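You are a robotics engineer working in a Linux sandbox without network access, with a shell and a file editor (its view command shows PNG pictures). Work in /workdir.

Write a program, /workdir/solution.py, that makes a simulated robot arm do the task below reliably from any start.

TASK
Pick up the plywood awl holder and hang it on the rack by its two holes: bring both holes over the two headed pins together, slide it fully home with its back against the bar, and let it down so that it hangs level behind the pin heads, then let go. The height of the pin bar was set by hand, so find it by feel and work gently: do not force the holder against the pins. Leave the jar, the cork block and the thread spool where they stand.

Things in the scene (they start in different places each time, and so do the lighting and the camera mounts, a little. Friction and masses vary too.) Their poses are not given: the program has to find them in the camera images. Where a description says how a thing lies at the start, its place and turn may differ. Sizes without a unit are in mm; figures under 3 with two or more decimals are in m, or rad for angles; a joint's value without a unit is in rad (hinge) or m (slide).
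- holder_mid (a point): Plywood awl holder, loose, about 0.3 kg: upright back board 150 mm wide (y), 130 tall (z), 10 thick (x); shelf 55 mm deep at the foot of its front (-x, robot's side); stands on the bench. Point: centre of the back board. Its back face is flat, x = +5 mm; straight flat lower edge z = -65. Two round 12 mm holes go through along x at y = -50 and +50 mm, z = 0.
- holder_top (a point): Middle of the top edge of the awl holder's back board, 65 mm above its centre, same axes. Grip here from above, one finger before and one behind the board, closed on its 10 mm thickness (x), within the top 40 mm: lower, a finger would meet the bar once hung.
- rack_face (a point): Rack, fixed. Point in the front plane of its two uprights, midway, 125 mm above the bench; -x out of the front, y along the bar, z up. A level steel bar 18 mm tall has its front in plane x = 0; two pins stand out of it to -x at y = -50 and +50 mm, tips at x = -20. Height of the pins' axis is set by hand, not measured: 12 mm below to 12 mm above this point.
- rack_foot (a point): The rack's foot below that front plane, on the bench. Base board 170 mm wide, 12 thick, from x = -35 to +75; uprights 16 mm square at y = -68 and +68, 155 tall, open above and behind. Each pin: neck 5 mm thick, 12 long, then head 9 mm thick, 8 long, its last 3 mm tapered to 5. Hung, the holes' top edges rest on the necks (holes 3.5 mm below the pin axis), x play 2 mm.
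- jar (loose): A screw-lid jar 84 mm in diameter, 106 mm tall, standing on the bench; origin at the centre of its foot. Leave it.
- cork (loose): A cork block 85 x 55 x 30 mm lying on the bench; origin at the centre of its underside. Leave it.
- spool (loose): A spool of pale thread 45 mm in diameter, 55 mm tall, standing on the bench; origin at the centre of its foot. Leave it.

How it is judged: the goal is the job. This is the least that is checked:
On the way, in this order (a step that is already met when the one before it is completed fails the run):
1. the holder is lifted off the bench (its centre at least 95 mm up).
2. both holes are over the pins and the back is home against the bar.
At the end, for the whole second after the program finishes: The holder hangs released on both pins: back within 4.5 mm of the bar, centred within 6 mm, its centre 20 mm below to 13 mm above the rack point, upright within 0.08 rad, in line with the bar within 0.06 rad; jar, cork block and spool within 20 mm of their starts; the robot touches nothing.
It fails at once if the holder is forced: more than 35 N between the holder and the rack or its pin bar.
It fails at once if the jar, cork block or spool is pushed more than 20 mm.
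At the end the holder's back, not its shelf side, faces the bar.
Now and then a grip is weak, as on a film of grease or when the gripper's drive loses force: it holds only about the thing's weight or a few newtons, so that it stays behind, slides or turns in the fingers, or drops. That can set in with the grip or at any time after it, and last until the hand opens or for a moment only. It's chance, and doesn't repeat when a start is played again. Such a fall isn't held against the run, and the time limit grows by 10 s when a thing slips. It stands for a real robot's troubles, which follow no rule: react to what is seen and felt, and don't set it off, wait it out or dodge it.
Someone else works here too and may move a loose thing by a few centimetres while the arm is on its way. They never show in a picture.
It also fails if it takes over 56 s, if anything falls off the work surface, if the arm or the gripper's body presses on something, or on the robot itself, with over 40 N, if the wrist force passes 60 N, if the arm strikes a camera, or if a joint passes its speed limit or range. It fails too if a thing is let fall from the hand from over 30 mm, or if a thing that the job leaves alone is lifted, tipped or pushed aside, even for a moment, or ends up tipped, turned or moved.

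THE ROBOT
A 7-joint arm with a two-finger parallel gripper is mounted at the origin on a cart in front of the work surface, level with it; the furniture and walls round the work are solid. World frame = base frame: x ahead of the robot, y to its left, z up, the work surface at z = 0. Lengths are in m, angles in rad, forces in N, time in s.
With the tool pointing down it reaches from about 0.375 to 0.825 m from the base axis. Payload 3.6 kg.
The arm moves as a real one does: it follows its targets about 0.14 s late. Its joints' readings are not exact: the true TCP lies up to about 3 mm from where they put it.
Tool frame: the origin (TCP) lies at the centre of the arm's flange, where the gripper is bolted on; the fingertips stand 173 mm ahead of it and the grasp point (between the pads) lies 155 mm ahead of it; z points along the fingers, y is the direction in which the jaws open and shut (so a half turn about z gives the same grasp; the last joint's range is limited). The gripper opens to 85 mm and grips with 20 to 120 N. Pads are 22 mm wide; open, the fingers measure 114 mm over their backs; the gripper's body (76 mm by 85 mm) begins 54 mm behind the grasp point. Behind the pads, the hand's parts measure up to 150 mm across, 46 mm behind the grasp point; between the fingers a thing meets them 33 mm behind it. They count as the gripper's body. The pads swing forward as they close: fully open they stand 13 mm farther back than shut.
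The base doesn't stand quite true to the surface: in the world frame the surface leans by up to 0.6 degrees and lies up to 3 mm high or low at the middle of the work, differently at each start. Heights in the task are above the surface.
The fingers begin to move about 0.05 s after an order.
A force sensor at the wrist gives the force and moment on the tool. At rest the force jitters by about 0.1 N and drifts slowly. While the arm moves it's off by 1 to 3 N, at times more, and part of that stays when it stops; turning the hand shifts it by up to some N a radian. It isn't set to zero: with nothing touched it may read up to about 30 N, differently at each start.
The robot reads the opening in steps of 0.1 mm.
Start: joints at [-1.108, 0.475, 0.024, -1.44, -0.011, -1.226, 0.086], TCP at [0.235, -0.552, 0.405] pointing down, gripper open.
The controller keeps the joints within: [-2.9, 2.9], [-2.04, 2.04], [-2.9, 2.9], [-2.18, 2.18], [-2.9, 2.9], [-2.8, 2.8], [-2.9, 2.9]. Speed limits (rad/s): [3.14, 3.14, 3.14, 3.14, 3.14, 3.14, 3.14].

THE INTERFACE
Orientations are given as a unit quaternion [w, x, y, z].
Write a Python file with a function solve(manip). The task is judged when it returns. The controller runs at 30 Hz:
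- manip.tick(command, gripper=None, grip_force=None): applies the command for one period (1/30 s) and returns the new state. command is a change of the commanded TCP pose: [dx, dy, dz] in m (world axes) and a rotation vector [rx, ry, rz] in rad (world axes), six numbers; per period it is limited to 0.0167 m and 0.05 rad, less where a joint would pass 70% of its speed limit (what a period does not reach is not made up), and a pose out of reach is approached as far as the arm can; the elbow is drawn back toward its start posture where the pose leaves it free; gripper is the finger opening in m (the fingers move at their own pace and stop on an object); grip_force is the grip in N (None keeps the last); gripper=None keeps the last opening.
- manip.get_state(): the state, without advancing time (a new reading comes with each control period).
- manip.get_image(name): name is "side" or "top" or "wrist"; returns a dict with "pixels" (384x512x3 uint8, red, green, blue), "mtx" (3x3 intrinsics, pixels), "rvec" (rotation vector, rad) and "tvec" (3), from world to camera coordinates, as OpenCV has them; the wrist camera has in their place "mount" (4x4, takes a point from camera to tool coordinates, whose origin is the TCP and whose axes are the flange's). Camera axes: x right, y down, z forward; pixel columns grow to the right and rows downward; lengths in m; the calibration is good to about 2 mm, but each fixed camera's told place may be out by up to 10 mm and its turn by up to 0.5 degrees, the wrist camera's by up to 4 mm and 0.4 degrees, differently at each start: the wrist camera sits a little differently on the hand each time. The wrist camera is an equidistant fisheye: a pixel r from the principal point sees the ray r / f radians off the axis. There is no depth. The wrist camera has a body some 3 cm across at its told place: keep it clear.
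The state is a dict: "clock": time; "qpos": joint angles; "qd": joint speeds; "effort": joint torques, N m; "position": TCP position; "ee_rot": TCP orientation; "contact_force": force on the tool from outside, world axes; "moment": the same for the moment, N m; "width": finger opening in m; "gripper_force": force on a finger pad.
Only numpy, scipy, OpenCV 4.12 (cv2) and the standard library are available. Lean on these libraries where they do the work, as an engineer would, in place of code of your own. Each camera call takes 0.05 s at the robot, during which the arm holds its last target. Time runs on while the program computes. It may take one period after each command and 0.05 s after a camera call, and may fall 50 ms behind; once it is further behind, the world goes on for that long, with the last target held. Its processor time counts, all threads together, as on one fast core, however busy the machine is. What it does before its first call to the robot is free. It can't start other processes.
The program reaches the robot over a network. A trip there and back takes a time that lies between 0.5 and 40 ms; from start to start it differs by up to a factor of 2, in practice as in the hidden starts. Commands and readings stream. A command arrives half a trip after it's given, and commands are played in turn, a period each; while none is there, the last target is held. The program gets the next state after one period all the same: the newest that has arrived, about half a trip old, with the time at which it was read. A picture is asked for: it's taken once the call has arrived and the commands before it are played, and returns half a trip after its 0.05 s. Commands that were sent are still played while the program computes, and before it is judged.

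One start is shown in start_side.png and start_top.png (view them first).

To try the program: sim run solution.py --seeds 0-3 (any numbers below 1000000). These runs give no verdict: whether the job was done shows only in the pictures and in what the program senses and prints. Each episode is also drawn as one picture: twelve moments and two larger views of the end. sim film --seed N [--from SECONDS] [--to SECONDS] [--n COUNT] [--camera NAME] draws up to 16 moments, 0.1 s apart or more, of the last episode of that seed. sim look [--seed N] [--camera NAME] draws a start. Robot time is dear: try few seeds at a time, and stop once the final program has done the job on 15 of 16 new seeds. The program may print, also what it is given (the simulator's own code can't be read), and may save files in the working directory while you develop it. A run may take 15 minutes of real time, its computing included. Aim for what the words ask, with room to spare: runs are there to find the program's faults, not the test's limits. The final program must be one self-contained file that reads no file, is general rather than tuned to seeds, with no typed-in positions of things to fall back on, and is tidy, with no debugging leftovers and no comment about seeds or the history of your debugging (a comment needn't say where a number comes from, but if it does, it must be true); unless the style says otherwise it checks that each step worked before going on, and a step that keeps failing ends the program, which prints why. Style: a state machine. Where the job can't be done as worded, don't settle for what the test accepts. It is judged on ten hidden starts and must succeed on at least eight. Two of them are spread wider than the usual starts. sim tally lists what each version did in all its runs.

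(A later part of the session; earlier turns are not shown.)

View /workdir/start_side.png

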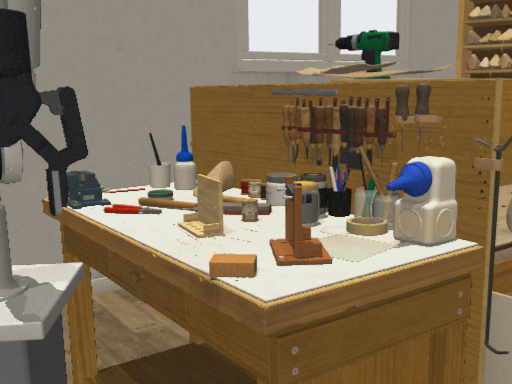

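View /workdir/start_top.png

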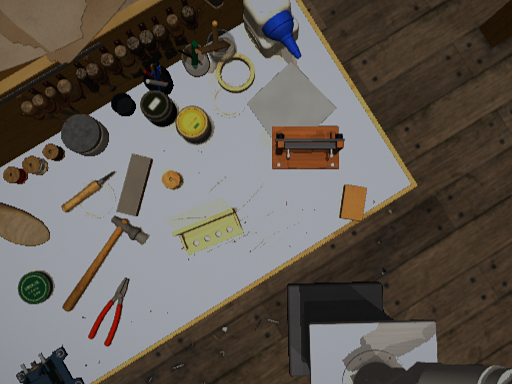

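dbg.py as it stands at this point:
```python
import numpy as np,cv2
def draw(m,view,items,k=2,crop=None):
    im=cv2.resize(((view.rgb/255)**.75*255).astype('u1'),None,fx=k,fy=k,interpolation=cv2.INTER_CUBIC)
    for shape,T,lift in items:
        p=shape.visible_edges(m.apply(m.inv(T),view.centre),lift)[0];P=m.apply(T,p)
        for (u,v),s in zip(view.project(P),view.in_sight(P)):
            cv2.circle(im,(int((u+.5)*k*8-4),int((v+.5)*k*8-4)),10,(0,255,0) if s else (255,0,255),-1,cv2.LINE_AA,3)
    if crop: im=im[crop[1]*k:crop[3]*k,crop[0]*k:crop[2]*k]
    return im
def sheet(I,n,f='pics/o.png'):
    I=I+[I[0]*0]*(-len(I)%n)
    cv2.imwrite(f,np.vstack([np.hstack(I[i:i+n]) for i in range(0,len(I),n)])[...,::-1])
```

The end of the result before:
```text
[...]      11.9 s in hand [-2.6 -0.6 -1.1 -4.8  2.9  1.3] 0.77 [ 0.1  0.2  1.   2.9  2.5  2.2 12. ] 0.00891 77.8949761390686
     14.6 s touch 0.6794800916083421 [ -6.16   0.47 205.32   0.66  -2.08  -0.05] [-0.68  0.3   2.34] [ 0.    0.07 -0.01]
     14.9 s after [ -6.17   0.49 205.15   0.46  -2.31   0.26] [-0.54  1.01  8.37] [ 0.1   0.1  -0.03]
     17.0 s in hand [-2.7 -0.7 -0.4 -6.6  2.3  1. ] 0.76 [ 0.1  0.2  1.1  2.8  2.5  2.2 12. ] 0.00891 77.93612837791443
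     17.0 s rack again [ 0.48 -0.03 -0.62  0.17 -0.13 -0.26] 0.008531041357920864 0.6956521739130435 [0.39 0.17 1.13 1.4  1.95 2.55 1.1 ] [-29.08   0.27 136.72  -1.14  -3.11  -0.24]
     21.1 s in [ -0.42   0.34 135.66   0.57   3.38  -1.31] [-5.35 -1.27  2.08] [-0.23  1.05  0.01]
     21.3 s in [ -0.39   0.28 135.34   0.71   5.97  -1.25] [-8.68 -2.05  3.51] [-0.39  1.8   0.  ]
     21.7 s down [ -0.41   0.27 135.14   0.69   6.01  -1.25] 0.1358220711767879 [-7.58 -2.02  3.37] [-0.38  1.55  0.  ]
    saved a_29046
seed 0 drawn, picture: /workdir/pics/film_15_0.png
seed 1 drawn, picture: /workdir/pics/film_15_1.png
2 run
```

View /workdir/pics/film_15_1.png

```bash
cd /workdir; cat > lg.py <<'E'
import pickle,sys,numpy as np
from scipy.spatial.transform import Rotation as R
np.set_printoptions(precision=2,suppress=True,linewidth=200,floatmode='fixed')
log,shots=pickle.load(open('data/%s.pkl'%sys.argv[1],'rb'))
c=np.zeros(3);a,b=float(sys.argv[2]),float(sys.argv[3]);n=int(sys.argv[4]);c0=None
for i,(cm,k,s) in enumerate(log):
    c=c+cm[:3]
    if a<=s['clock']<=b:
        if c0 is None: c0=c.copy();p0=s['position'];f0=s['contact_force'];m0=s['moment']
        if i%n==0 or k: print('%.2f'%s['clock'],(c-c0)*1e3,(s['position']-p0)*1e3,s['contact_force']-f0,s['moment']-m0,'%.1f %.0f'%(s['width']*1e3,s['gripper_force']),k or '')
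E
python3 lg.py a_29046 7.5 10.5 2; echo;python3 lg.py a_29046 13.3 15.3 1; echo; python3 lg.py a_29046 16.9 23 2
python3 - <<'E'
import pickle,cv2,numpy as np
log,shots=pickle.load(open('data/a_29046.pkl','rb'))
I=[s[1]['pixels'] for s in shots[1:]]
import dbg;dbg.sheet(I,3)
E
```

View /workdir/pics/o.png

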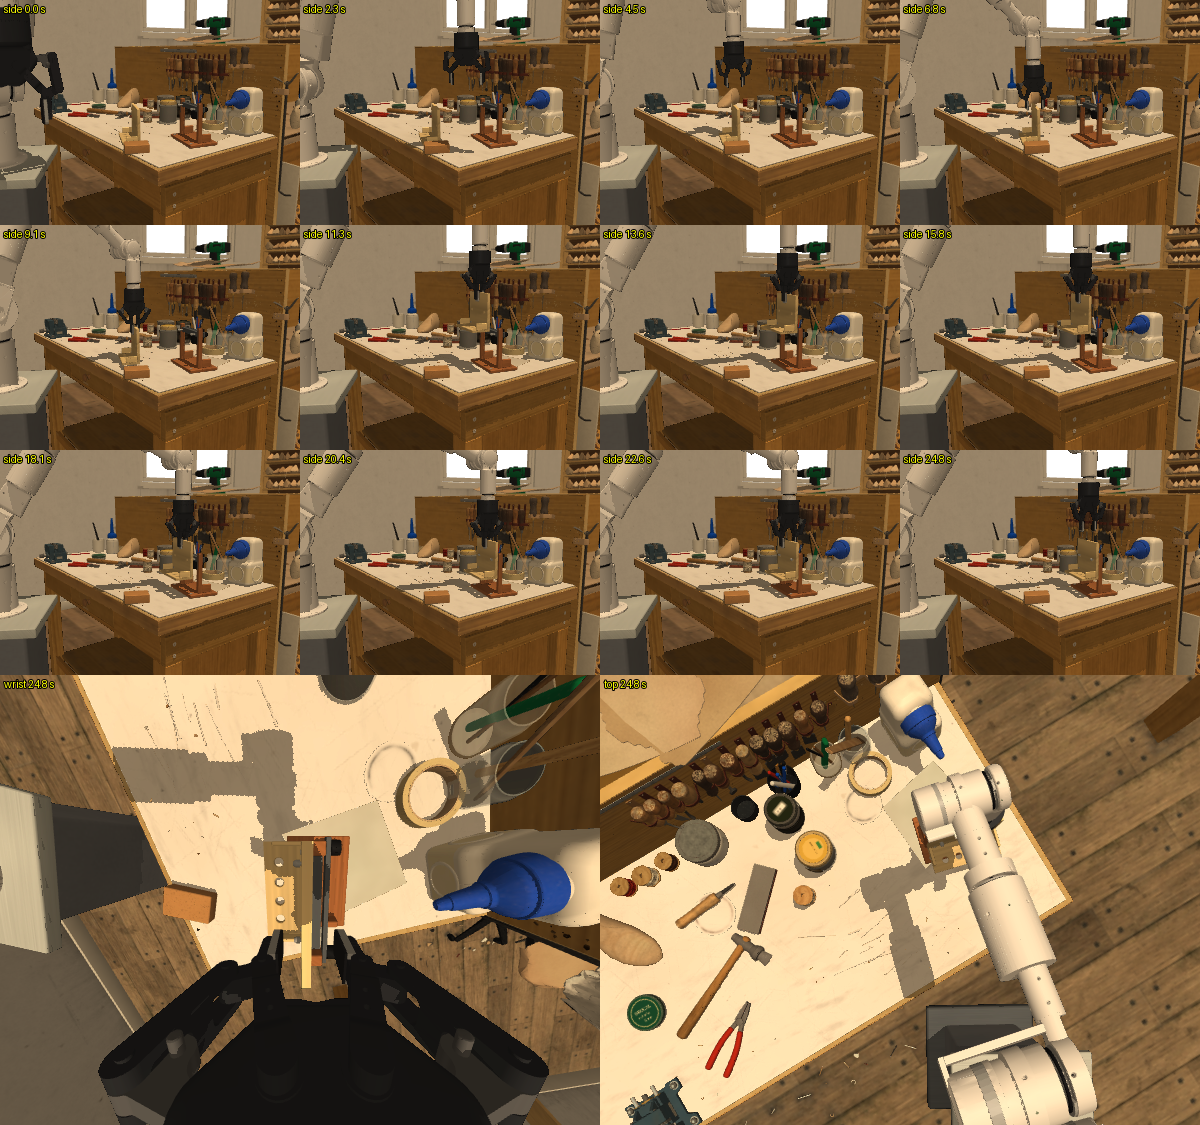

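```text
7.53 [0.00 0.00 0.00] [0.00 0.00 0.00] [0.00 0.00 0.00] [0.00 0.00 0.00] 50.0 0 
7.65 [0.00 0.00 0.00] [0.51 0.29 0.35] [ 0.39 -0.15  0.21] [ 0.01 -0.00 -0.00] 50.0 0 {'gripper': 0.0, 'grip_force': 80}
7.68 [0.00 0.00 0.00] [0.60 0.35 0.42] [ 0.41 -0.33  0.39] [-0.00 -0.00 -0.01] 50.0 0 
7.75 [0.00 0.00 0.00] [0.76 0.42 0.53] [ 0.39 -0.36  0.42] [ 0.00 -0.01  0.01] 44.1 0 
7.82 [0.00 0.00 0.00] [0.87 0.47 0.60] [ 0.31 -0.02  0.58] [ 0.00  0.00 -0.00] 34.3 0 
7.88 [0.00 0.00 0.00] [0.96 0.51 0.65] [ 0.40 -0.05  0.26] [-0.00 -0.00 -0.00] 24.2 0 
7.95 [0.00 0.00 0.00] [1.03 0.55 0.69] [ 0.08 -0.37  0.50] [-0.00 -0.17 -0.00] 14.2 1 
8.02 [0.00 0.00 0.00] [1.46 0.80 1.19] [ 0.97 -0.10  3.78] [ 0.07  0.00 -0.01] 8.9 78 
8.08 [0.00 0.00 0.00] [1.48 0.77 1.17] [1.45 0.31 4.18] [ 0.11  0.14 -0.01] 8.9 78 
8.15 [0.00 0.00 0.00] [1.47 0.77 1.17] [1.44 0.49 4.74] [ 0.11  0.15 -0.01] 8.9 78 
8.30 [0.00 0.00 0.31] [1.49 0.77 1.15] [1.63 0.42 5.94] [ 0.11  0.17 -0.03] 8.9 79 
8.37 [0.00 0.00 2.08] [1.49 0.77 1.15] [1.35 0.39 5.44] [ 0.11  0.16 -0.02] 8.9 79 
8.43 [0.00 0.00 6.02] [1.41 0.75 1.21] [1.29 0.51 2.11] [ 0.07  0.09 -0.02] 8.9 78 
8.50 [ 0.00  0.00 11.37] [1.20 0.74 1.44] [ 1.35  0.49 -3.78] [ 0.06 -0.14  0.00] 8.9 78 
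8.57 [ 0.00  0.00 16.21] [0.60 0.47 2.71] [ 0.02  0.10 -5.12] [ 0.01 -0.01 -0.00] 8.9 78 
8.63 [ 0.00  0.00 19.07] [0.32 0.25 6.99] [-0.81  0.01 -3.70] [-0.07  0.09  0.01] 8.9 78 
8.70 [ 0.00  0.00 19.95] [ 0.76  0.44 12.10] [ 0.38  0.02 -3.73] [ 0.01 -0.03 -0.00] 8.9 78 
8.77 [ 0.00  0.00 20.00] [ 1.11  0.64 16.15] [ 0.80  0.01 -3.13] [ 0.01 -0.03 -0.01] 8.9 78 
8.83 [ 0.00  0.00 20.00] [ 1.28  0.75 18.48] [ 0.42 -0.04 -3.07] [ 0.01 -0.04  0.00] 8.9 78 
8.90 [ 0.00  0.00 20.00] [ 1.26  0.73 19.57] [ 0.26  0.05 -3.39] [ 0.01 -0.04 -0.01] 8.9 78 
8.97 [ 0.00  0.00 20.00] [ 1.15  0.66 20.03] [ 0.22 -0.08 -3.55] [-0.01 -0.02  0.00] 8.9 78 
9.03 [ 0.00  0.00 20.00] [ 1.11  0.63 20.29] [ 0.50 -0.20 -3.76] [ 0.00 -0.02  0.00] 8.9 78 
9.10 [ 0.00  0.00 20.00] [ 1.10  0.61 20.48] [ 0.15  0.04 -3.74] [-0.00 -0.03 -0.00] 8.9 78 
9.25 [ 0.00  0.00 20.09] [ 1.08  0.59 20.85] [ 0.57  0.19 -3.60] [ 0.00 -0.02 -0.00] 8.9 78 
9.32 [ 0.00  0.00 21.57] [ 1.07  0.59 20.94] [ 0.20  0.20 -3.78] [ 0.00 -0.03  0.00] 8.9 78 
9.38 [ 0.00  0.00 27.07] [ 1.06  0.58 21.11] [-0.03 -0.04 -3.77] [ 0.00 -0.03 -0.00] 8.9 78 
9.45 [ 0.00  0.00 38.33] [ 0.97  0.53 22.23] [ 0.09  0.18 -4.62] [ 0.00 -0.02 -0.00] 8.9 78 
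9.52 [ 0.00  0.00 54.73] [ 0.89  0.48 26.58] [-0.02  0.16 -5.06] [ 0.00 -0.03  0.00] 8.9 78 
9.58 [ 0.00  0.00 73.79] [ 0.92  0.46 35.64] [ 0.01  0.88 -4.16] [ 0.01 -0.03  0.01] 8.9 78 
9.65 [ 0.00  0.00 93.35] [ 1.03  0.51 49.29] [ 0.62 -0.65 -4.77] [-0.00 -0.03 -0.00] 8.9 78 
9.72 [  0.00   0.00 112.91] [ 1.18  0.63 66.23] [ 0.53 -0.30 -3.86] [-0.00 -0.03 -0.00] 8.9 78 
9.78 [  0.00   0.00 131.97] [ 1.28  0.78 84.82] [ 0.53 -0.68 -2.79] [ 0.01 -0.03 -0.00] 8.9 78 
9.85 [  0.00   0.00 148.37] [  1.34   0.88 103.98] [ 0.41 -0.27 -2.90] [ 0.00 -0.03 -0.00] 8.9 78 
9.92 [  0.00   0.00 159.63] [  1.32   0.92 122.84] [ 0.07  0.27 -3.37] [ 0.00 -0.03 -0.01] 8.9 78 
9.98 [  0.00   0.00 165.13] [  1.21   0.88 139.76] [ 0.63  0.73 -2.96] [-0.00 -0.03  0.00] 8.9 78 
10.05 [  0.00   0.00 166.61] [  1.04   0.79 152.82] [ 1.53  0.46 -1.23] [ 0.01 -0.03  0.00] 8.9 78 
10.12 [  0.06  -0.03 166.69] [  0.84   0.73 160.99] [ 0.60 -0.42 -1.93] [-0.02 -0.03 -0.00] 8.9 78 
10.18 [  1.18  -0.51 166.55] [  0.73   0.73 164.86] [ 0.50  0.44 -2.31] [ 0.01 -0.02 -0.00] 8.9 78 
10.25 [  5.30  -2.31 166.04] [  0.87   0.57 166.27] [ 0.38 -0.00 -3.47] [ 0.01 -0.01 -0.00] 8.9 78 
10.32 [ 13.73  -5.98 164.99] [  1.32   0.28 167.42] [ 0.43  0.06 -3.92] [ 0.06  0.01 -0.00] 8.9 78 
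10.38 [ 26.02 -11.33 163.47] [  4.28  -0.75 168.62] [-0.30  0.50 -2.91] [ 0.09  0.08 -0.00] 8.9 78 
10.45 [ 40.30 -17.54 161.70] [ 11.25  -3.50 168.16] [-0.68  0.75 -2.30] [ 0.07  0.09 -0.00] 8.9 78 

13.30 [0.00 0.00 0.00] [0.00 0.00 0.00] [0.00 0.00 0.00] [0.00 0.00 0.00] 8.9 78 
13.33 [0.00 0.00 0.00] [-0.04  0.00 -0.11] [ 0.11 -0.01 -0.16] [0.02 0.00 0.00] 8.9 78 
13.37 [0.00 0.00 0.00] [-0.07 -0.00 -0.20] [ 0.31 -0.09  0.01] [ 0.02 -0.00 -0.00] 8.9 78 
13.40 [0.00 0.00 0.00] [-0.09 -0.07 -0.27] [-0.03 -0.01 -0.12] [ 0.05  0.01 -0.00] 8.9 78 
13.43 [0.00 0.00 0.00] [-0.09 -0.21 -0.32] [ 0.04 -0.14 -0.13] [-0.00 -0.01  0.00] 8.9 78 
13.47 [-0.00 -0.00 -0.04] [-0.08 -0.35 -0.35] [ 0.22 -0.34  0.07] [ 0.00 -0.00  0.00] 8.9 78 
13.50 [-0.00 -0.00 -0.16] [-0.08 -0.45 -0.39] [-0.03 -0.18 -0.07] [ 0.01  0.00 -0.00] 8.9 78 
13.53 [-0.01 -0.00 -0.33] [-0.08 -0.52 -0.43] [ 0.08 -0.17  0.10] [ 0.00  0.01 -0.00] 8.9 78 
13.57 [-0.01 -0.00 -0.49] [-0.08 -0.52 -0.48] [ 0.20 -0.26 -0.00] [ 0.01 -0.01  0.00] 8.9 78 
13.60 [-0.01 -0.00 -0.66] [-0.09 -0.49 -0.55] [ 0.16 -0.19 -0.05] [0.01 0.00 0.00] 8.9 78 
13.63 [-0.01 -0.00 -0.82] [-0.11 -0.44 -0.65] [ 0.03 -0.37 -0.31] [ 0.01  0.01 -0.00] 8.9 78 
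13.67 [-0.02 -0.00 -0.99] [-0.12 -0.41 -0.75] [ 0.40 -0.11 -0.09] [ 0.01 -0.01  0.00] 8.9 78 
13.70 [-0.02 -0.00 -1.15] [-0.14 -0.40 -0.86] [ 0.04 -0.15 -0.42] [-0.00  0.00  0.01] 8.9 78 
13.73 [-0.02 -0.00 -1.32] [-0.16 -0.39 -0.98] [ 0.09 -0.07 -0.17] [ 0.01 -0.00  0.00] 8.9 78 
13.77 [-0.02 -0.01 -1.48] [-0.18 -0.38 -1.09] [ 0.28 -0.04 -0.29] [ 0.01  0.00 -0.01] 8.9 78 
13.80 [-0.03 -0.01 -1.65] [-0.20 -0.38 -1.22] [ 0.23 -0.13 -0.26] [ 0.01  0.00 -0.00] 8.9 78 
13.83 [-0.03 -0.01 -1.81] [-0.21 -0.37 -1.34] [ 0.40 -0.30 -0.41] [ 0.01 -0.00  0.00] 8.9 78 
13.87 [-0.03 -0.01 -1.98] [-0.23 -0.37 -1.46] [ 0.42  0.12 -0.41] [ 0.01  0.00 -0.00] 8.9 78 
13.90 [-0.03 -0.01 -2.14] [-0.24 -0.37 -1.58] [ 0.17  0.05 -0.33] [0.00 0.00 0.00] 8.9 78 
13.93 [-0.04 -0.01 -2.31] [-0.26 -0.37 -1.70] [ 0.05  0.05 -0.28] [ 0.01 -0.00  0.00] 8.9 78 
13.97 [-0.04 -0.01 -2.47] [-0.26 -0.36 -1.84] [-0.17 -0.10 -0.33] [0.00 0.01 0.00] 8.9 78 
14.00 [-0.04 -0.01 -2.64] [-0.23 -0.35 -2.09] [ 0.30 -0.15 -0.25] [ 0.02 -0.01  0.00] 8.9 78 
14.03 [-0.04 -0.01 -2.80] [-0.23 -0.34 -2.36] [ 0.19  0.03 -0.49] [0.00 0.00 0.00] 8.9 78 
14.07 [-0.05 -0.01 -2.97] [-0.23 -0.34 -2.58] [ 0.00 -0.30 -0.08] [0.01 0.00 0.01] 8.9 78 
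14.10 [-0.05 -0.01 -3.13] [-0.23 -0.33 -2.78] [-0.15  0.09 -0.18] [ 0.01 -0.01  0.00] 8.9 78 
14.13 [-0.05 -0.01 -3.30] [-0.22 -0.33 -2.97] [-0.05 -0.04 -0.37] [ 0.01 -0.00  0.01] 8.9 78 
14.17 [-0.06 -0.01 -3.46] [-0.22 -0.33 -3.15] [ 0.32 -0.24  0.04] [ 0.01 -0.00  0.00] 8.9 78 
14.20 [-0.06 -0.01 -3.63] [-0.22 -0.33 -3.32] [ 0.29 -0.03 -0.13] [0.01 0.00 0.00] 8.9 78 
14.23 [-0.06 -0.01 -3.79] [-0.22 -0.33 -3.48] [ 0.19 -0.15 -0.09] [ 0.01 -0.00  0.00] 8.9 78 
14.27 [-0.06 -0.01 -3.96] [-0.22 -0.33 -3.64] [ 0.16 -0.24 -0.23] [ 0.01 -0.00 -0.00] 8.9 78 
14.30 [-0.07 -0.01 -4.12] [-0.23 -0.33 -3.81] [ 0.16 -0.14 -0.22] [0.01 0.00 0.01] 8.9 78 
14.33 [-0.07 -0.02 -4.29] [-0.23 -0.33 -3.98] [ 0.03 -0.45 -0.24] [ 0.01 -0.00  0.00] 8.9 78 
14.37 [-0.07 -0.02 -4.45] [-0.23 -0.33 -4.14] [-0.09 -0.16 -0.32] [ 0.00 -0.00 -0.00] 8.9 78 
14.40 [-0.07 -0.02 -4.61] [-0.24 -0.32 -4.31] [ 0.00 -0.08 -0.17] [0.01 0.00 0.00] 8.9 78 
14.43 [-0.08 -0.02 -4.78] [-0.24 -0.32 -4.47] [ 0.00 -0.11 -0.53] [ 0.01 -0.00  0.01] 8.9 78 
14.47 [-0.08 -0.02 -4.94] [-0.24 -0.32 -4.63] [-0.16  0.13 -0.46] [ 0.01  0.00 -0.00] 8.9 78 
14.50 [-0.08 -0.02 -5.11] [-0.24 -0.30 -4.74] [-0.33  0.41  0.55] [0.03 0.04 0.00] 8.9 78 
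14.53 [-0.08 -0.02 -5.27] [-0.25 -0.27 -4.78] [-0.33  0.12  1.36] [ 0.01  0.06 -0.01] 8.9 78 
14.57 [-0.09 -0.02 -5.44] [-0.27 -0.25 -4.83] [-0.60  0.24  2.26] [ 0.02  0.07 -0.01] 8.9 78 
14.60 [-0.09 -0.02 -5.44] [-0.29 -0.22 -4.86] [-0.21  0.42  2.95] [ 0.03  0.07 -0.02] 8.9 78 
14.63 [-0.09 -0.02 -5.44] [-0.30 -0.21 -4.89] [-0.09  0.18  3.89] [ 0.05  0.07 -0.02] 8.9 79 
14.67 [-0.09 -0.02 -5.44] [-0.32 -0.21 -4.91] [-0.15  0.56  4.90] [ 0.06  0.08 -0.02] 8.9 79 
14.70 [-0.09 -0.02 -5.44] [-0.33 -0.20 -4.94] [0.02 0.73 5.65] [ 0.07  0.08 -0.02] 8.9 79 
14.73 [-0.09 -0.02 -5.44] [-0.33 -0.19 -4.95] [-0.43  0.93  6.25] [ 0.08  0.09 -0.03] 8.9 79 
14.77 [-0.09 -0.02 -5.44] [-0.33 -0.20 -4.97] [-0.15  0.86  6.91] [ 0.09  0.09 -0.03] 8.9 79 
14.80 [-0.09 -0.02 -5.44] [-0.34 -0.20 -4.97] [-0.40  0.96  7.29] [ 0.10  0.09 -0.04] 8.9 79 
14.83 [-0.09 -0.02 -5.44] [-0.34 -0.20 -4.99] [-0.27  0.90  7.94] [ 0.11  0.10 -0.02] 8.9 79 
14.87 [-0.09 -0.02 -5.44] [-0.34 -0.20 -5.00] [-0.46  0.96  8.29] [ 0.12  0.10 -0.03] 8.9 79 
14.90 [-0.08 -0.02 -5.26] [-0.34 -0.20 -5.01] [-0.32  1.16  8.85] [ 0.13  0.10 -0.04] 8.9 79 
14.93 [-0.07 -0.02 -4.62] [-0.35 -0.21 -5.02] [-0.45  1.20  9.38] [ 0.14  0.11 -0.03] 8.9 79 
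14.97 [-0.06 -0.01 -3.52] [-0.34 -0.21 -5.03] [-0.34  1.12  9.29] [ 0.14  0.11 -0.03] 8.9 79 
15.00 [-0.04 -0.01 -2.24] [-0.34 -0.21 -5.02] [-0.25  1.00  9.29] [ 0.14  0.11 -0.03] 8.9 79 
15.03 [-0.02 -0.00 -1.14] [-0.33 -0.21 -5.03] [-0.34  1.02  9.56] [ 0.14  0.10 -0.03] 8.9 79 
15.07 [-0.01 -0.00 -0.50] [-0.33 -0.20 -5.03] [-0.14  1.16  9.51] [ 0.14  0.09 -0.03] 8.9 79 
15.10 [-0.01 -0.00 -0.32] [-0.31 -0.20 -5.03] [-0.10  0.73  9.54] [ 0.14  0.07 -0.03] 8.9 79 
15.13 [-0.06 -0.02 -0.32] [-0.30 -0.19 -5.03] [-0.09  1.03  9.71] [ 0.14  0.06 -0.03] 8.9 79 
15.17 [-0.33 -0.09 -0.32] [-0.31 -0.19 -4.99] [0.85 0.96 6.87] [ 0.16 -0.28 -0.00] 8.9 79 
15.20 [-0.99 -0.28 -0.30] [-0.36 -0.22 -4.92] [1.31 0.54 3.41] [ 0.14 -0.31  0.06] 8.9 79 
15.23 [-2.19 -0.62 -0.28] [-0.52 -0.33 -4.87] [0.51 0.40 2.46] [ 0.02 -0.24  0.04] 8.9 79 
15.27 [-3.99 -1.13 -0.25] [-0.65 -0.48 -4.85] [0.45 0.50 2.22] [ 0.02 -0.21  0.03] 8.9 79 
15.30 [-6.34 -1.80 -0.21] [-0.71 -0.54 -4.85] [0.34 0.28 1.96] [ 0.01 -0.20  0.04] 8.9 79 

17.02 [ 0.06  0.02 -0.00] [-0.03  0.00 -0.09] [-0.17  0.03 -0.02] [ 0.01 -0.01 -0.00] 8.9 78 
17.08 [ 0.51  0.14 -0.02] [-0.03  0.00 -0.14] [-0.27 -0.16  0.16] [0.01 0.00 0.00] 8.9 78 
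17.15 [ 1.02  0.28 -0.04] [-0.01  0.01 -0.27] [0.05 0.14 0.07] [ 0.01 -0.00  0.00] 8.9 78 
17.22 [ 1.53  0.42 -0.06] [ 0.04  0.02 -0.64] [-0.24  0.06  0.03] [ 0.01 -0.01  0.01] 8.9 78 
17.28 [ 2.04  0.57 -0.08] [ 0.11  0.04 -1.17] [ 0.16 -0.01  0.12] [ 0.01 -0.00 -0.00] 8.9 78 
17.35 [ 2.55  0.71 -0.09] [ 0.20  0.06 -1.74] [-0.17 -0.04 -0.80] [ 0.01 -0.00  0.00] 8.9 78 
17.42 [ 3.06  0.85 -0.11] [ 0.67  0.17 -1.74] [-0.36  0.00 -0.32] [ 0.01  0.01 -0.01] 8.9 78 
17.48 [ 3.57  0.99 -0.13] [ 1.46  0.39 -1.35] [ 0.14  0.19 -0.09] [ 0.01 -0.01  0.00] 8.9 78 
17.55 [ 4.08  1.13 -0.15] [ 2.16  0.56 -1.06] [-0.03  0.14 -0.22] [-0.00 -0.00  0.00] 8.9 78 
17.62 [ 4.59  1.27 -0.17] [ 2.79  0.74 -0.86] [-0.24  0.11 -0.12] [-0.01 -0.01 -0.00] 8.9 78 
17.68 [ 5.10  1.41 -0.19] [ 3.38  1.10 -0.77] [-0.48  0.03 -0.09] [-0.00 -0.01  0.01] 8.9 78 
17.75 [ 5.61  1.55 -0.21] [ 3.91  1.61 -0.71] [-0.01  0.09  0.22] [ 0.01 -0.00 -0.00] 8.9 78 
17.82 [ 6.13  1.70 -0.23] [ 4.43  2.01 -0.68] [-0.20  0.18 -0.27] [ 0.00 -0.01 -0.00] 8.9 78 
17.88 [ 6.64  1.84 -0.25] [ 4.99  2.23 -0.66] [0.18 0.25 0.37] [ 0.01 -0.01 -0.00] 8.9 78 
17.95 [ 7.15  1.98 -0.26] [ 5.58  2.21 -0.62] [-0.19  0.24 -0.02] [ 0.01 -0.01  0.00] 8.9 78 
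18.02 [ 7.66  2.12 -0.28] [ 6.16  2.19 -0.61] [-0.28  0.16  0.04] [ 0.01 -0.01  0.00] 8.9 78 
18.08 [ 8.17  2.26 -0.30] [ 6.72  2.19 -0.60] [ 0.05  0.01 -0.02] [ 0.00 -0.00 -0.01] 8.9 78 
18.15 [ 8.68  2.40 -0.32] [ 7.27  2.23 -0.61] [-0.08  0.03 -0.15] [-0.00 -0.00  0.00] 8.9 78 
18.22 [ 9.19  2.54 -0.34] [ 7.81  2.28 -0.62] [ 0.00 -0.05  0.37] [ 0.00 -0.00  0.01] 8.9 78 
18.28 [ 9.70  2.68 -0.36] [ 8.34  2.37 -0.63] [-0.04 -0.03  0.41] [ 0.00 -0.01  0.00] 8.9 78 
18.35 [10.21  2.83 -0.38] [ 8.86  2.48 -0.63] [ 0.10 -0.10  0.15] [ 0.01 -0.00  0.00] 8.9 78 
18.42 [10.72  2.97 -0.40] [ 9.38  2.60 -0.65] [-0.33 -0.16  0.08] [ 0.01 -0.00 -0.00] 8.9 78 
18.48 [11.23  3.11 -0.42] [ 9.90  2.73 -0.67] [-0.36 -0.09  0.14] [ 0.00 -0.00  0.00] 8.9 78 
18.55 [11.74  3.25 -0.43] [10.40  2.87 -0.69] [-0.35  0.05  0.14] [ 0.00 -0.01  0.00] 8.9 78 
18.62 [12.25  3.39 -0.45] [10.92  3.01 -0.70] [ 0.10  0.23 -0.11] [ 0.00 -0.00 -0.00] 8.9 78 
18.68 [12.76  3.53 -0.47] [11.43  3.16 -0.72] [ 0.03 -0.13  0.15] [ 0.00 -0.00 -0.01] 8.9 78 
18.75 [13.27  3.67 -0.49] [11.94  3.30 -0.74] [-0.05 -0.23  0.23] [ 0.00 -0.01 -0.01] 8.9 78 
18.82 [13.78  3.81 -0.51] [12.45  3.45 -0.75] [-0.19 -0.22 -0.13] [ 0.00 -0.00  0.00] 8.9 78 
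18.88 [14.29  3.96 -0.53] [12.96  3.59 -0.77] [-0.04 -0.19  0.08] [ 0.00 -0.00 -0.00] 8.9 78 
18.95 [14.80  4.10 -0.55] [13.47  3.74 -0.79] [ 0.18 -0.11 -0.25] [ 0.00 -0.00 -0.00] 8.9 78 
19.02 [15.31  4.24 -0.57] [13.98  3.88 -0.81] [-0.09 -0.24 -0.11] [-0.00 -0.00  0.00] 8.9 78 
19.08 [15.82  4.38 -0.59] [14.49  4.02 -0.82] [-0.07 -0.29 -0.02] [ 0.00 -0.00 -0.00] 8.9 78 
19.15 [16.33  4.52 -0.60] [15.00  4.16 -0.85] [-0.12 -0.46 -0.35] [ 0.01 -0.00 -0.00] 8.9 78 
19.22 [16.84  4.66 -0.62] [15.51  4.30 -0.87] [-0.03 -0.36  0.04] [ 0.01 -0.01  0.00] 8.9 78 
19.28 [17.35  4.80 -0.64] [16.02  4.45 -0.88] [-0.02 -0.08 -0.20] [ 0.00 -0.00  0.00] 8.9 78 
19.35 [17.87  4.94 -0.66] [16.53  4.58 -0.90] [-0.05  0.07 -0.20] [ 0.01 -0.00  0.00] 8.9 78 
19.42 [18.38  5.09 -0.68] [17.04  4.73 -0.93] [ 0.08 -0.13 -0.19] [ 0.01 -0.00 -0.01] 8.9 78 
19.48 [18.89  5.23 -0.70] [17.55  4.87 -0.94] [-0.05 -0.53 -0.24] [ 0.01 -0.00 -0.00] 8.9 78 
19.55 [19.40  5.37 -0.72] [18.06  5.01 -0.96] [-0.04 -0.04 -0.19] [-0.00 -0.01 -0.00] 8.9 78 
19.62 [19.91  5.51 -0.74] [18.57  5.15 -0.98] [-0.30 -0.05 -0.02] [ 0.00 -0.01  0.00] 8.9 78 
19.68 [20.42  5.65 -0.76] [19.08  5.28 -0.99] [-0.59 -0.24 -0.15] [ 0.00 -0.00  0.00] 8.9 78 
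19.75 [20.93  5.79 -0.77] [19.59  5.43 -1.02] [-0.31 -0.33 -0.04] [-0.00  0.00 -0.00] 8.9 78 
19.82 [21.44  5.93 -0.79] [20.11  5.57 -1.03] [-0.13 -0.19 -0.06] [ 0.00 -0.00  0.00] 8.9 78 
19.88 [21.95  6.07 -0.81] [20.62  5.71 -1.06] [-0.02 -0.15 -0.10] [-0.00 -0.01 -0.00] 8.9 78 
19.95 [22.46  6.22 -0.83] [21.12  5.86 -1.07] [-0.20 -0.05 -0.05] [ 0.01 -0.01 -0.00] 8.9 78 
20.02 [22.97  6.36 -0.85] [21.63  5.99 -1.09] [-0.24 -0.06 -0.13] [ 0.01 -0.00 -0.00] 8.9 78 
20.08 [23.48  6.50 -0.87] [22.15  6.13 -1.12] [-0.43 -0.06 -0.06] [ 0.00 -0.00  0.00] 8.9 78 
20.15 [23.99  6.64 -0.89] [22.66  6.28 -1.13] [-0.43 -0.10 -0.15] [ 0.01 -0.00  0.00] 8.9 78 
20.22 [24.50  6.78 -0.91] [23.16  6.42 -1.15] [-0.34  0.30  0.02] [-0.00 -0.00  0.01] 8.9 78 
20.28 [25.01  6.92 -0.93] [23.68  6.56 -1.17] [-0.42  0.01 -0.16] [-0.00 -0.01 -0.00] 8.9 78 
20.35 [25.52  7.06 -0.94] [24.19  6.71 -1.19] [-0.02 -0.13 -0.23] [-0.00 -0.00 -0.00] 8.9 78 
20.42 [26.03  7.20 -0.96] [24.70  6.84 -1.21] [ 0.10  0.24 -0.34] [ 0.00 -0.00 -0.00] 8.9 78 
20.48 [26.54  7.35 -0.98] [25.21  6.99 -1.23] [-0.07 -0.05 -0.41] [ 0.01 -0.00  0.00] 8.9 78 
20.55 [27.05  7.49 -1.00] [25.72  7.13 -1.25] [-0.09 -0.15 -0.13] [ 0.01 -0.00 -0.00] 8.9 78 
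20.62 [27.56  7.63 -1.02] [26.23  7.27 -1.27] [-0.33 -0.39 -0.11] [-0.00 -0.00 -0.01] 8.9 78 
20.68 [28.07  7.77 -1.04] [26.74  7.41 -1.28] [-0.13 -0.25  0.28] [-0.00 -0.00  0.00] 8.9 78 
20.75 [28.58  7.91 -1.06] [27.25  7.55 -1.30] [-0.20 -0.30 -0.08] [ 0.01 -0.00  0.00] 8.9 78 
20.82 [29.09  8.05 -1.08] [27.76  7.69 -1.32] [-0.30 -0.39  0.03] [-0.00  0.03 -0.00] 8.9 78 
20.88 [29.61  8.19 -1.10] [28.07  7.76 -1.35] [-0.55 -0.40 -0.03] [-0.01  0.03 -0.00] 8.9 78 
20.95 [30.12  8.33 -1.11] [28.36  7.84 -1.37] [-0.48 -0.46 -0.03] [-0.01  0.04 -0.00] 8.9 78 
21.02 [30.63  8.48 -1.13] [28.63  7.91 -1.44] [-2.74 -0.88  1.14] [-0.11  0.51 -0.01] 8.9 78 
21.08 [31.14  8.62 -1.15] [28.89  7.93 -1.63] [-5.46 -1.35  1.96] [-0.22  1.05  0.01] 8.9 78 
21.15 [31.14  8.62 -1.15] [29.14  7.97 -1.79] [-7.57 -1.85  2.54] [-0.33  1.51  0.01] 8.9 78 
21.22 [31.14  8.62 -1.15] [29.34  7.99 -1.91] [-8.40 -2.06  3.36] [-0.37  1.71  0.00] 8.9 78 
21.28 [31.14  8.62 -1.15] [29.45  8.00 -1.97] [-8.80 -2.13  3.40] [-0.39  1.79  0.01] 8.9 78 
21.35 [30.84  8.53 -1.15] [29.48  8.02 -1.98] [-9.20 -1.98  3.43] [-0.39  1.83  0.01] 8.9 79 
21.42 [30.26  8.36 -1.15] [29.49  8.01 -1.98] [-9.04 -2.05  3.62] [-0.39  1.83  0.01] 8.9 79 
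21.48 [29.68  8.20 -1.15] [29.49  8.01 -1.98] [-9.14 -1.94  3.39] [-0.39  1.83  0.01] 8.9 79 
21.55 [29.09  8.03 -1.14] [29.49  8.01 -1.98] [-9.12 -1.88  3.57] [-0.38  1.83  0.01] 8.9 79 
21.62 [28.51  7.86 -1.14] [29.49  8.01 -1.98] [-9.28 -1.91  3.58] [-0.39  1.84  0.00] 8.9 79 
21.68 [28.22  7.77 -1.14] [29.48  8.01 -1.99] [-8.24 -1.84  3.79] [-0.35  1.70  0.01] 8.9 79 
21.75 [28.22  7.77 -1.18] [29.38  7.95 -2.43] [-6.74 -1.91  2.58] [-0.34  1.36  0.01] 8.9 78 
21.82 [28.22  7.77 -1.18] [29.29  7.93 -2.73] [-5.65 -1.58  2.59] [-0.32  1.18  0.00] 8.9 78 
21.88 [28.22  7.77 -1.18] [29.25  7.91 -2.89] [-5.49 -1.38  2.21] [-0.30  1.12  0.01] 8.9 78 
21.95 [28.22  7.77 -1.18] [29.23  7.91 -2.96] [-5.31 -1.48  2.05] [-0.29  1.08  0.00] 8.9 78 {'gripper': 0.04, 'grip_force': None}
22.02 [28.22  7.77 -1.18] [29.21  7.90 -3.09] [-5.71 -1.34  0.40] [-0.17  0.70  0.00] 10.3 1 
22.08 [28.22  7.77 -1.18] [30.51  8.31 -2.68] [4.04 1.21 3.45] [ 0.08 -0.26 -0.00] 19.7 0 
22.15 [28.22  7.77 -1.18] [30.25  8.32 -2.76] [-0.06  0.17  3.87] [0.00 0.03 0.00] 29.7 0 
22.22 [28.22  7.77 -1.18] [29.88  8.20 -2.50] [-0.02  0.07  4.01] [ 0.00  0.03 -0.01] 39.1 0 
22.28 [28.22  7.77 -1.18] [29.48  8.09 -2.22] [ 0.06 -0.11  3.97] [-0.00  0.03  0.00] 40.0 0 
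22.35 [28.22  7.77 -1.18] [29.15  8.03 -1.96] [-0.04 -0.14  4.15] [0.01 0.03 0.00] 40.0 0 
22.42 [28.22  7.77 -1.14] [28.92  7.95 -1.74] [-0.10 -0.01  3.90] [-0.00  0.04 -0.00] 40.0 0 
22.48 [28.22  7.77 -0.38] [28.74  7.92 -1.60] [0.18 0.04 3.89] [0.01 0.03 0.00] 40.0 0 
22.55 [28.22  7.77  2.43] [28.65  7.89 -1.42] [-0.13  0.01  3.78] [ 0.00  0.03 -0.01] 40.0 0 
22.62 [28.22  7.77  8.19] [28.54  7.86 -0.89] [0.20 0.12 3.90] [0.00 0.03 0.01] 40.0 0 
22.68 [28.22  7.77 16.58] [27.58  7.59  0.45] [ 0.41 -0.38  3.76] [ 0.00  0.02 -0.00] 40.0 0 
22.75 [28.22  7.77 26.32] [26.73  7.29  4.47] [ 0.18 -0.38  2.86] [-0.00  0.04  0.00] 40.0 0 
22.82 [28.22  7.77 36.28] [26.82  7.14 12.00] [ 0.08 -0.22  3.63] [-0.00  0.03 -0.00] 40.0 0 
22.88 [28.22  7.77 45.52] [27.31  7.37 21.30] [0.06 0.40 3.66] [ 0.00  0.03 -0.01] 40.0 0 
22.95 [28.22  7.77 52.71] [27.62  7.69 31.14] [0.52 0.49 4.92] [0.01 0.03 0.00] 40.0 0
```

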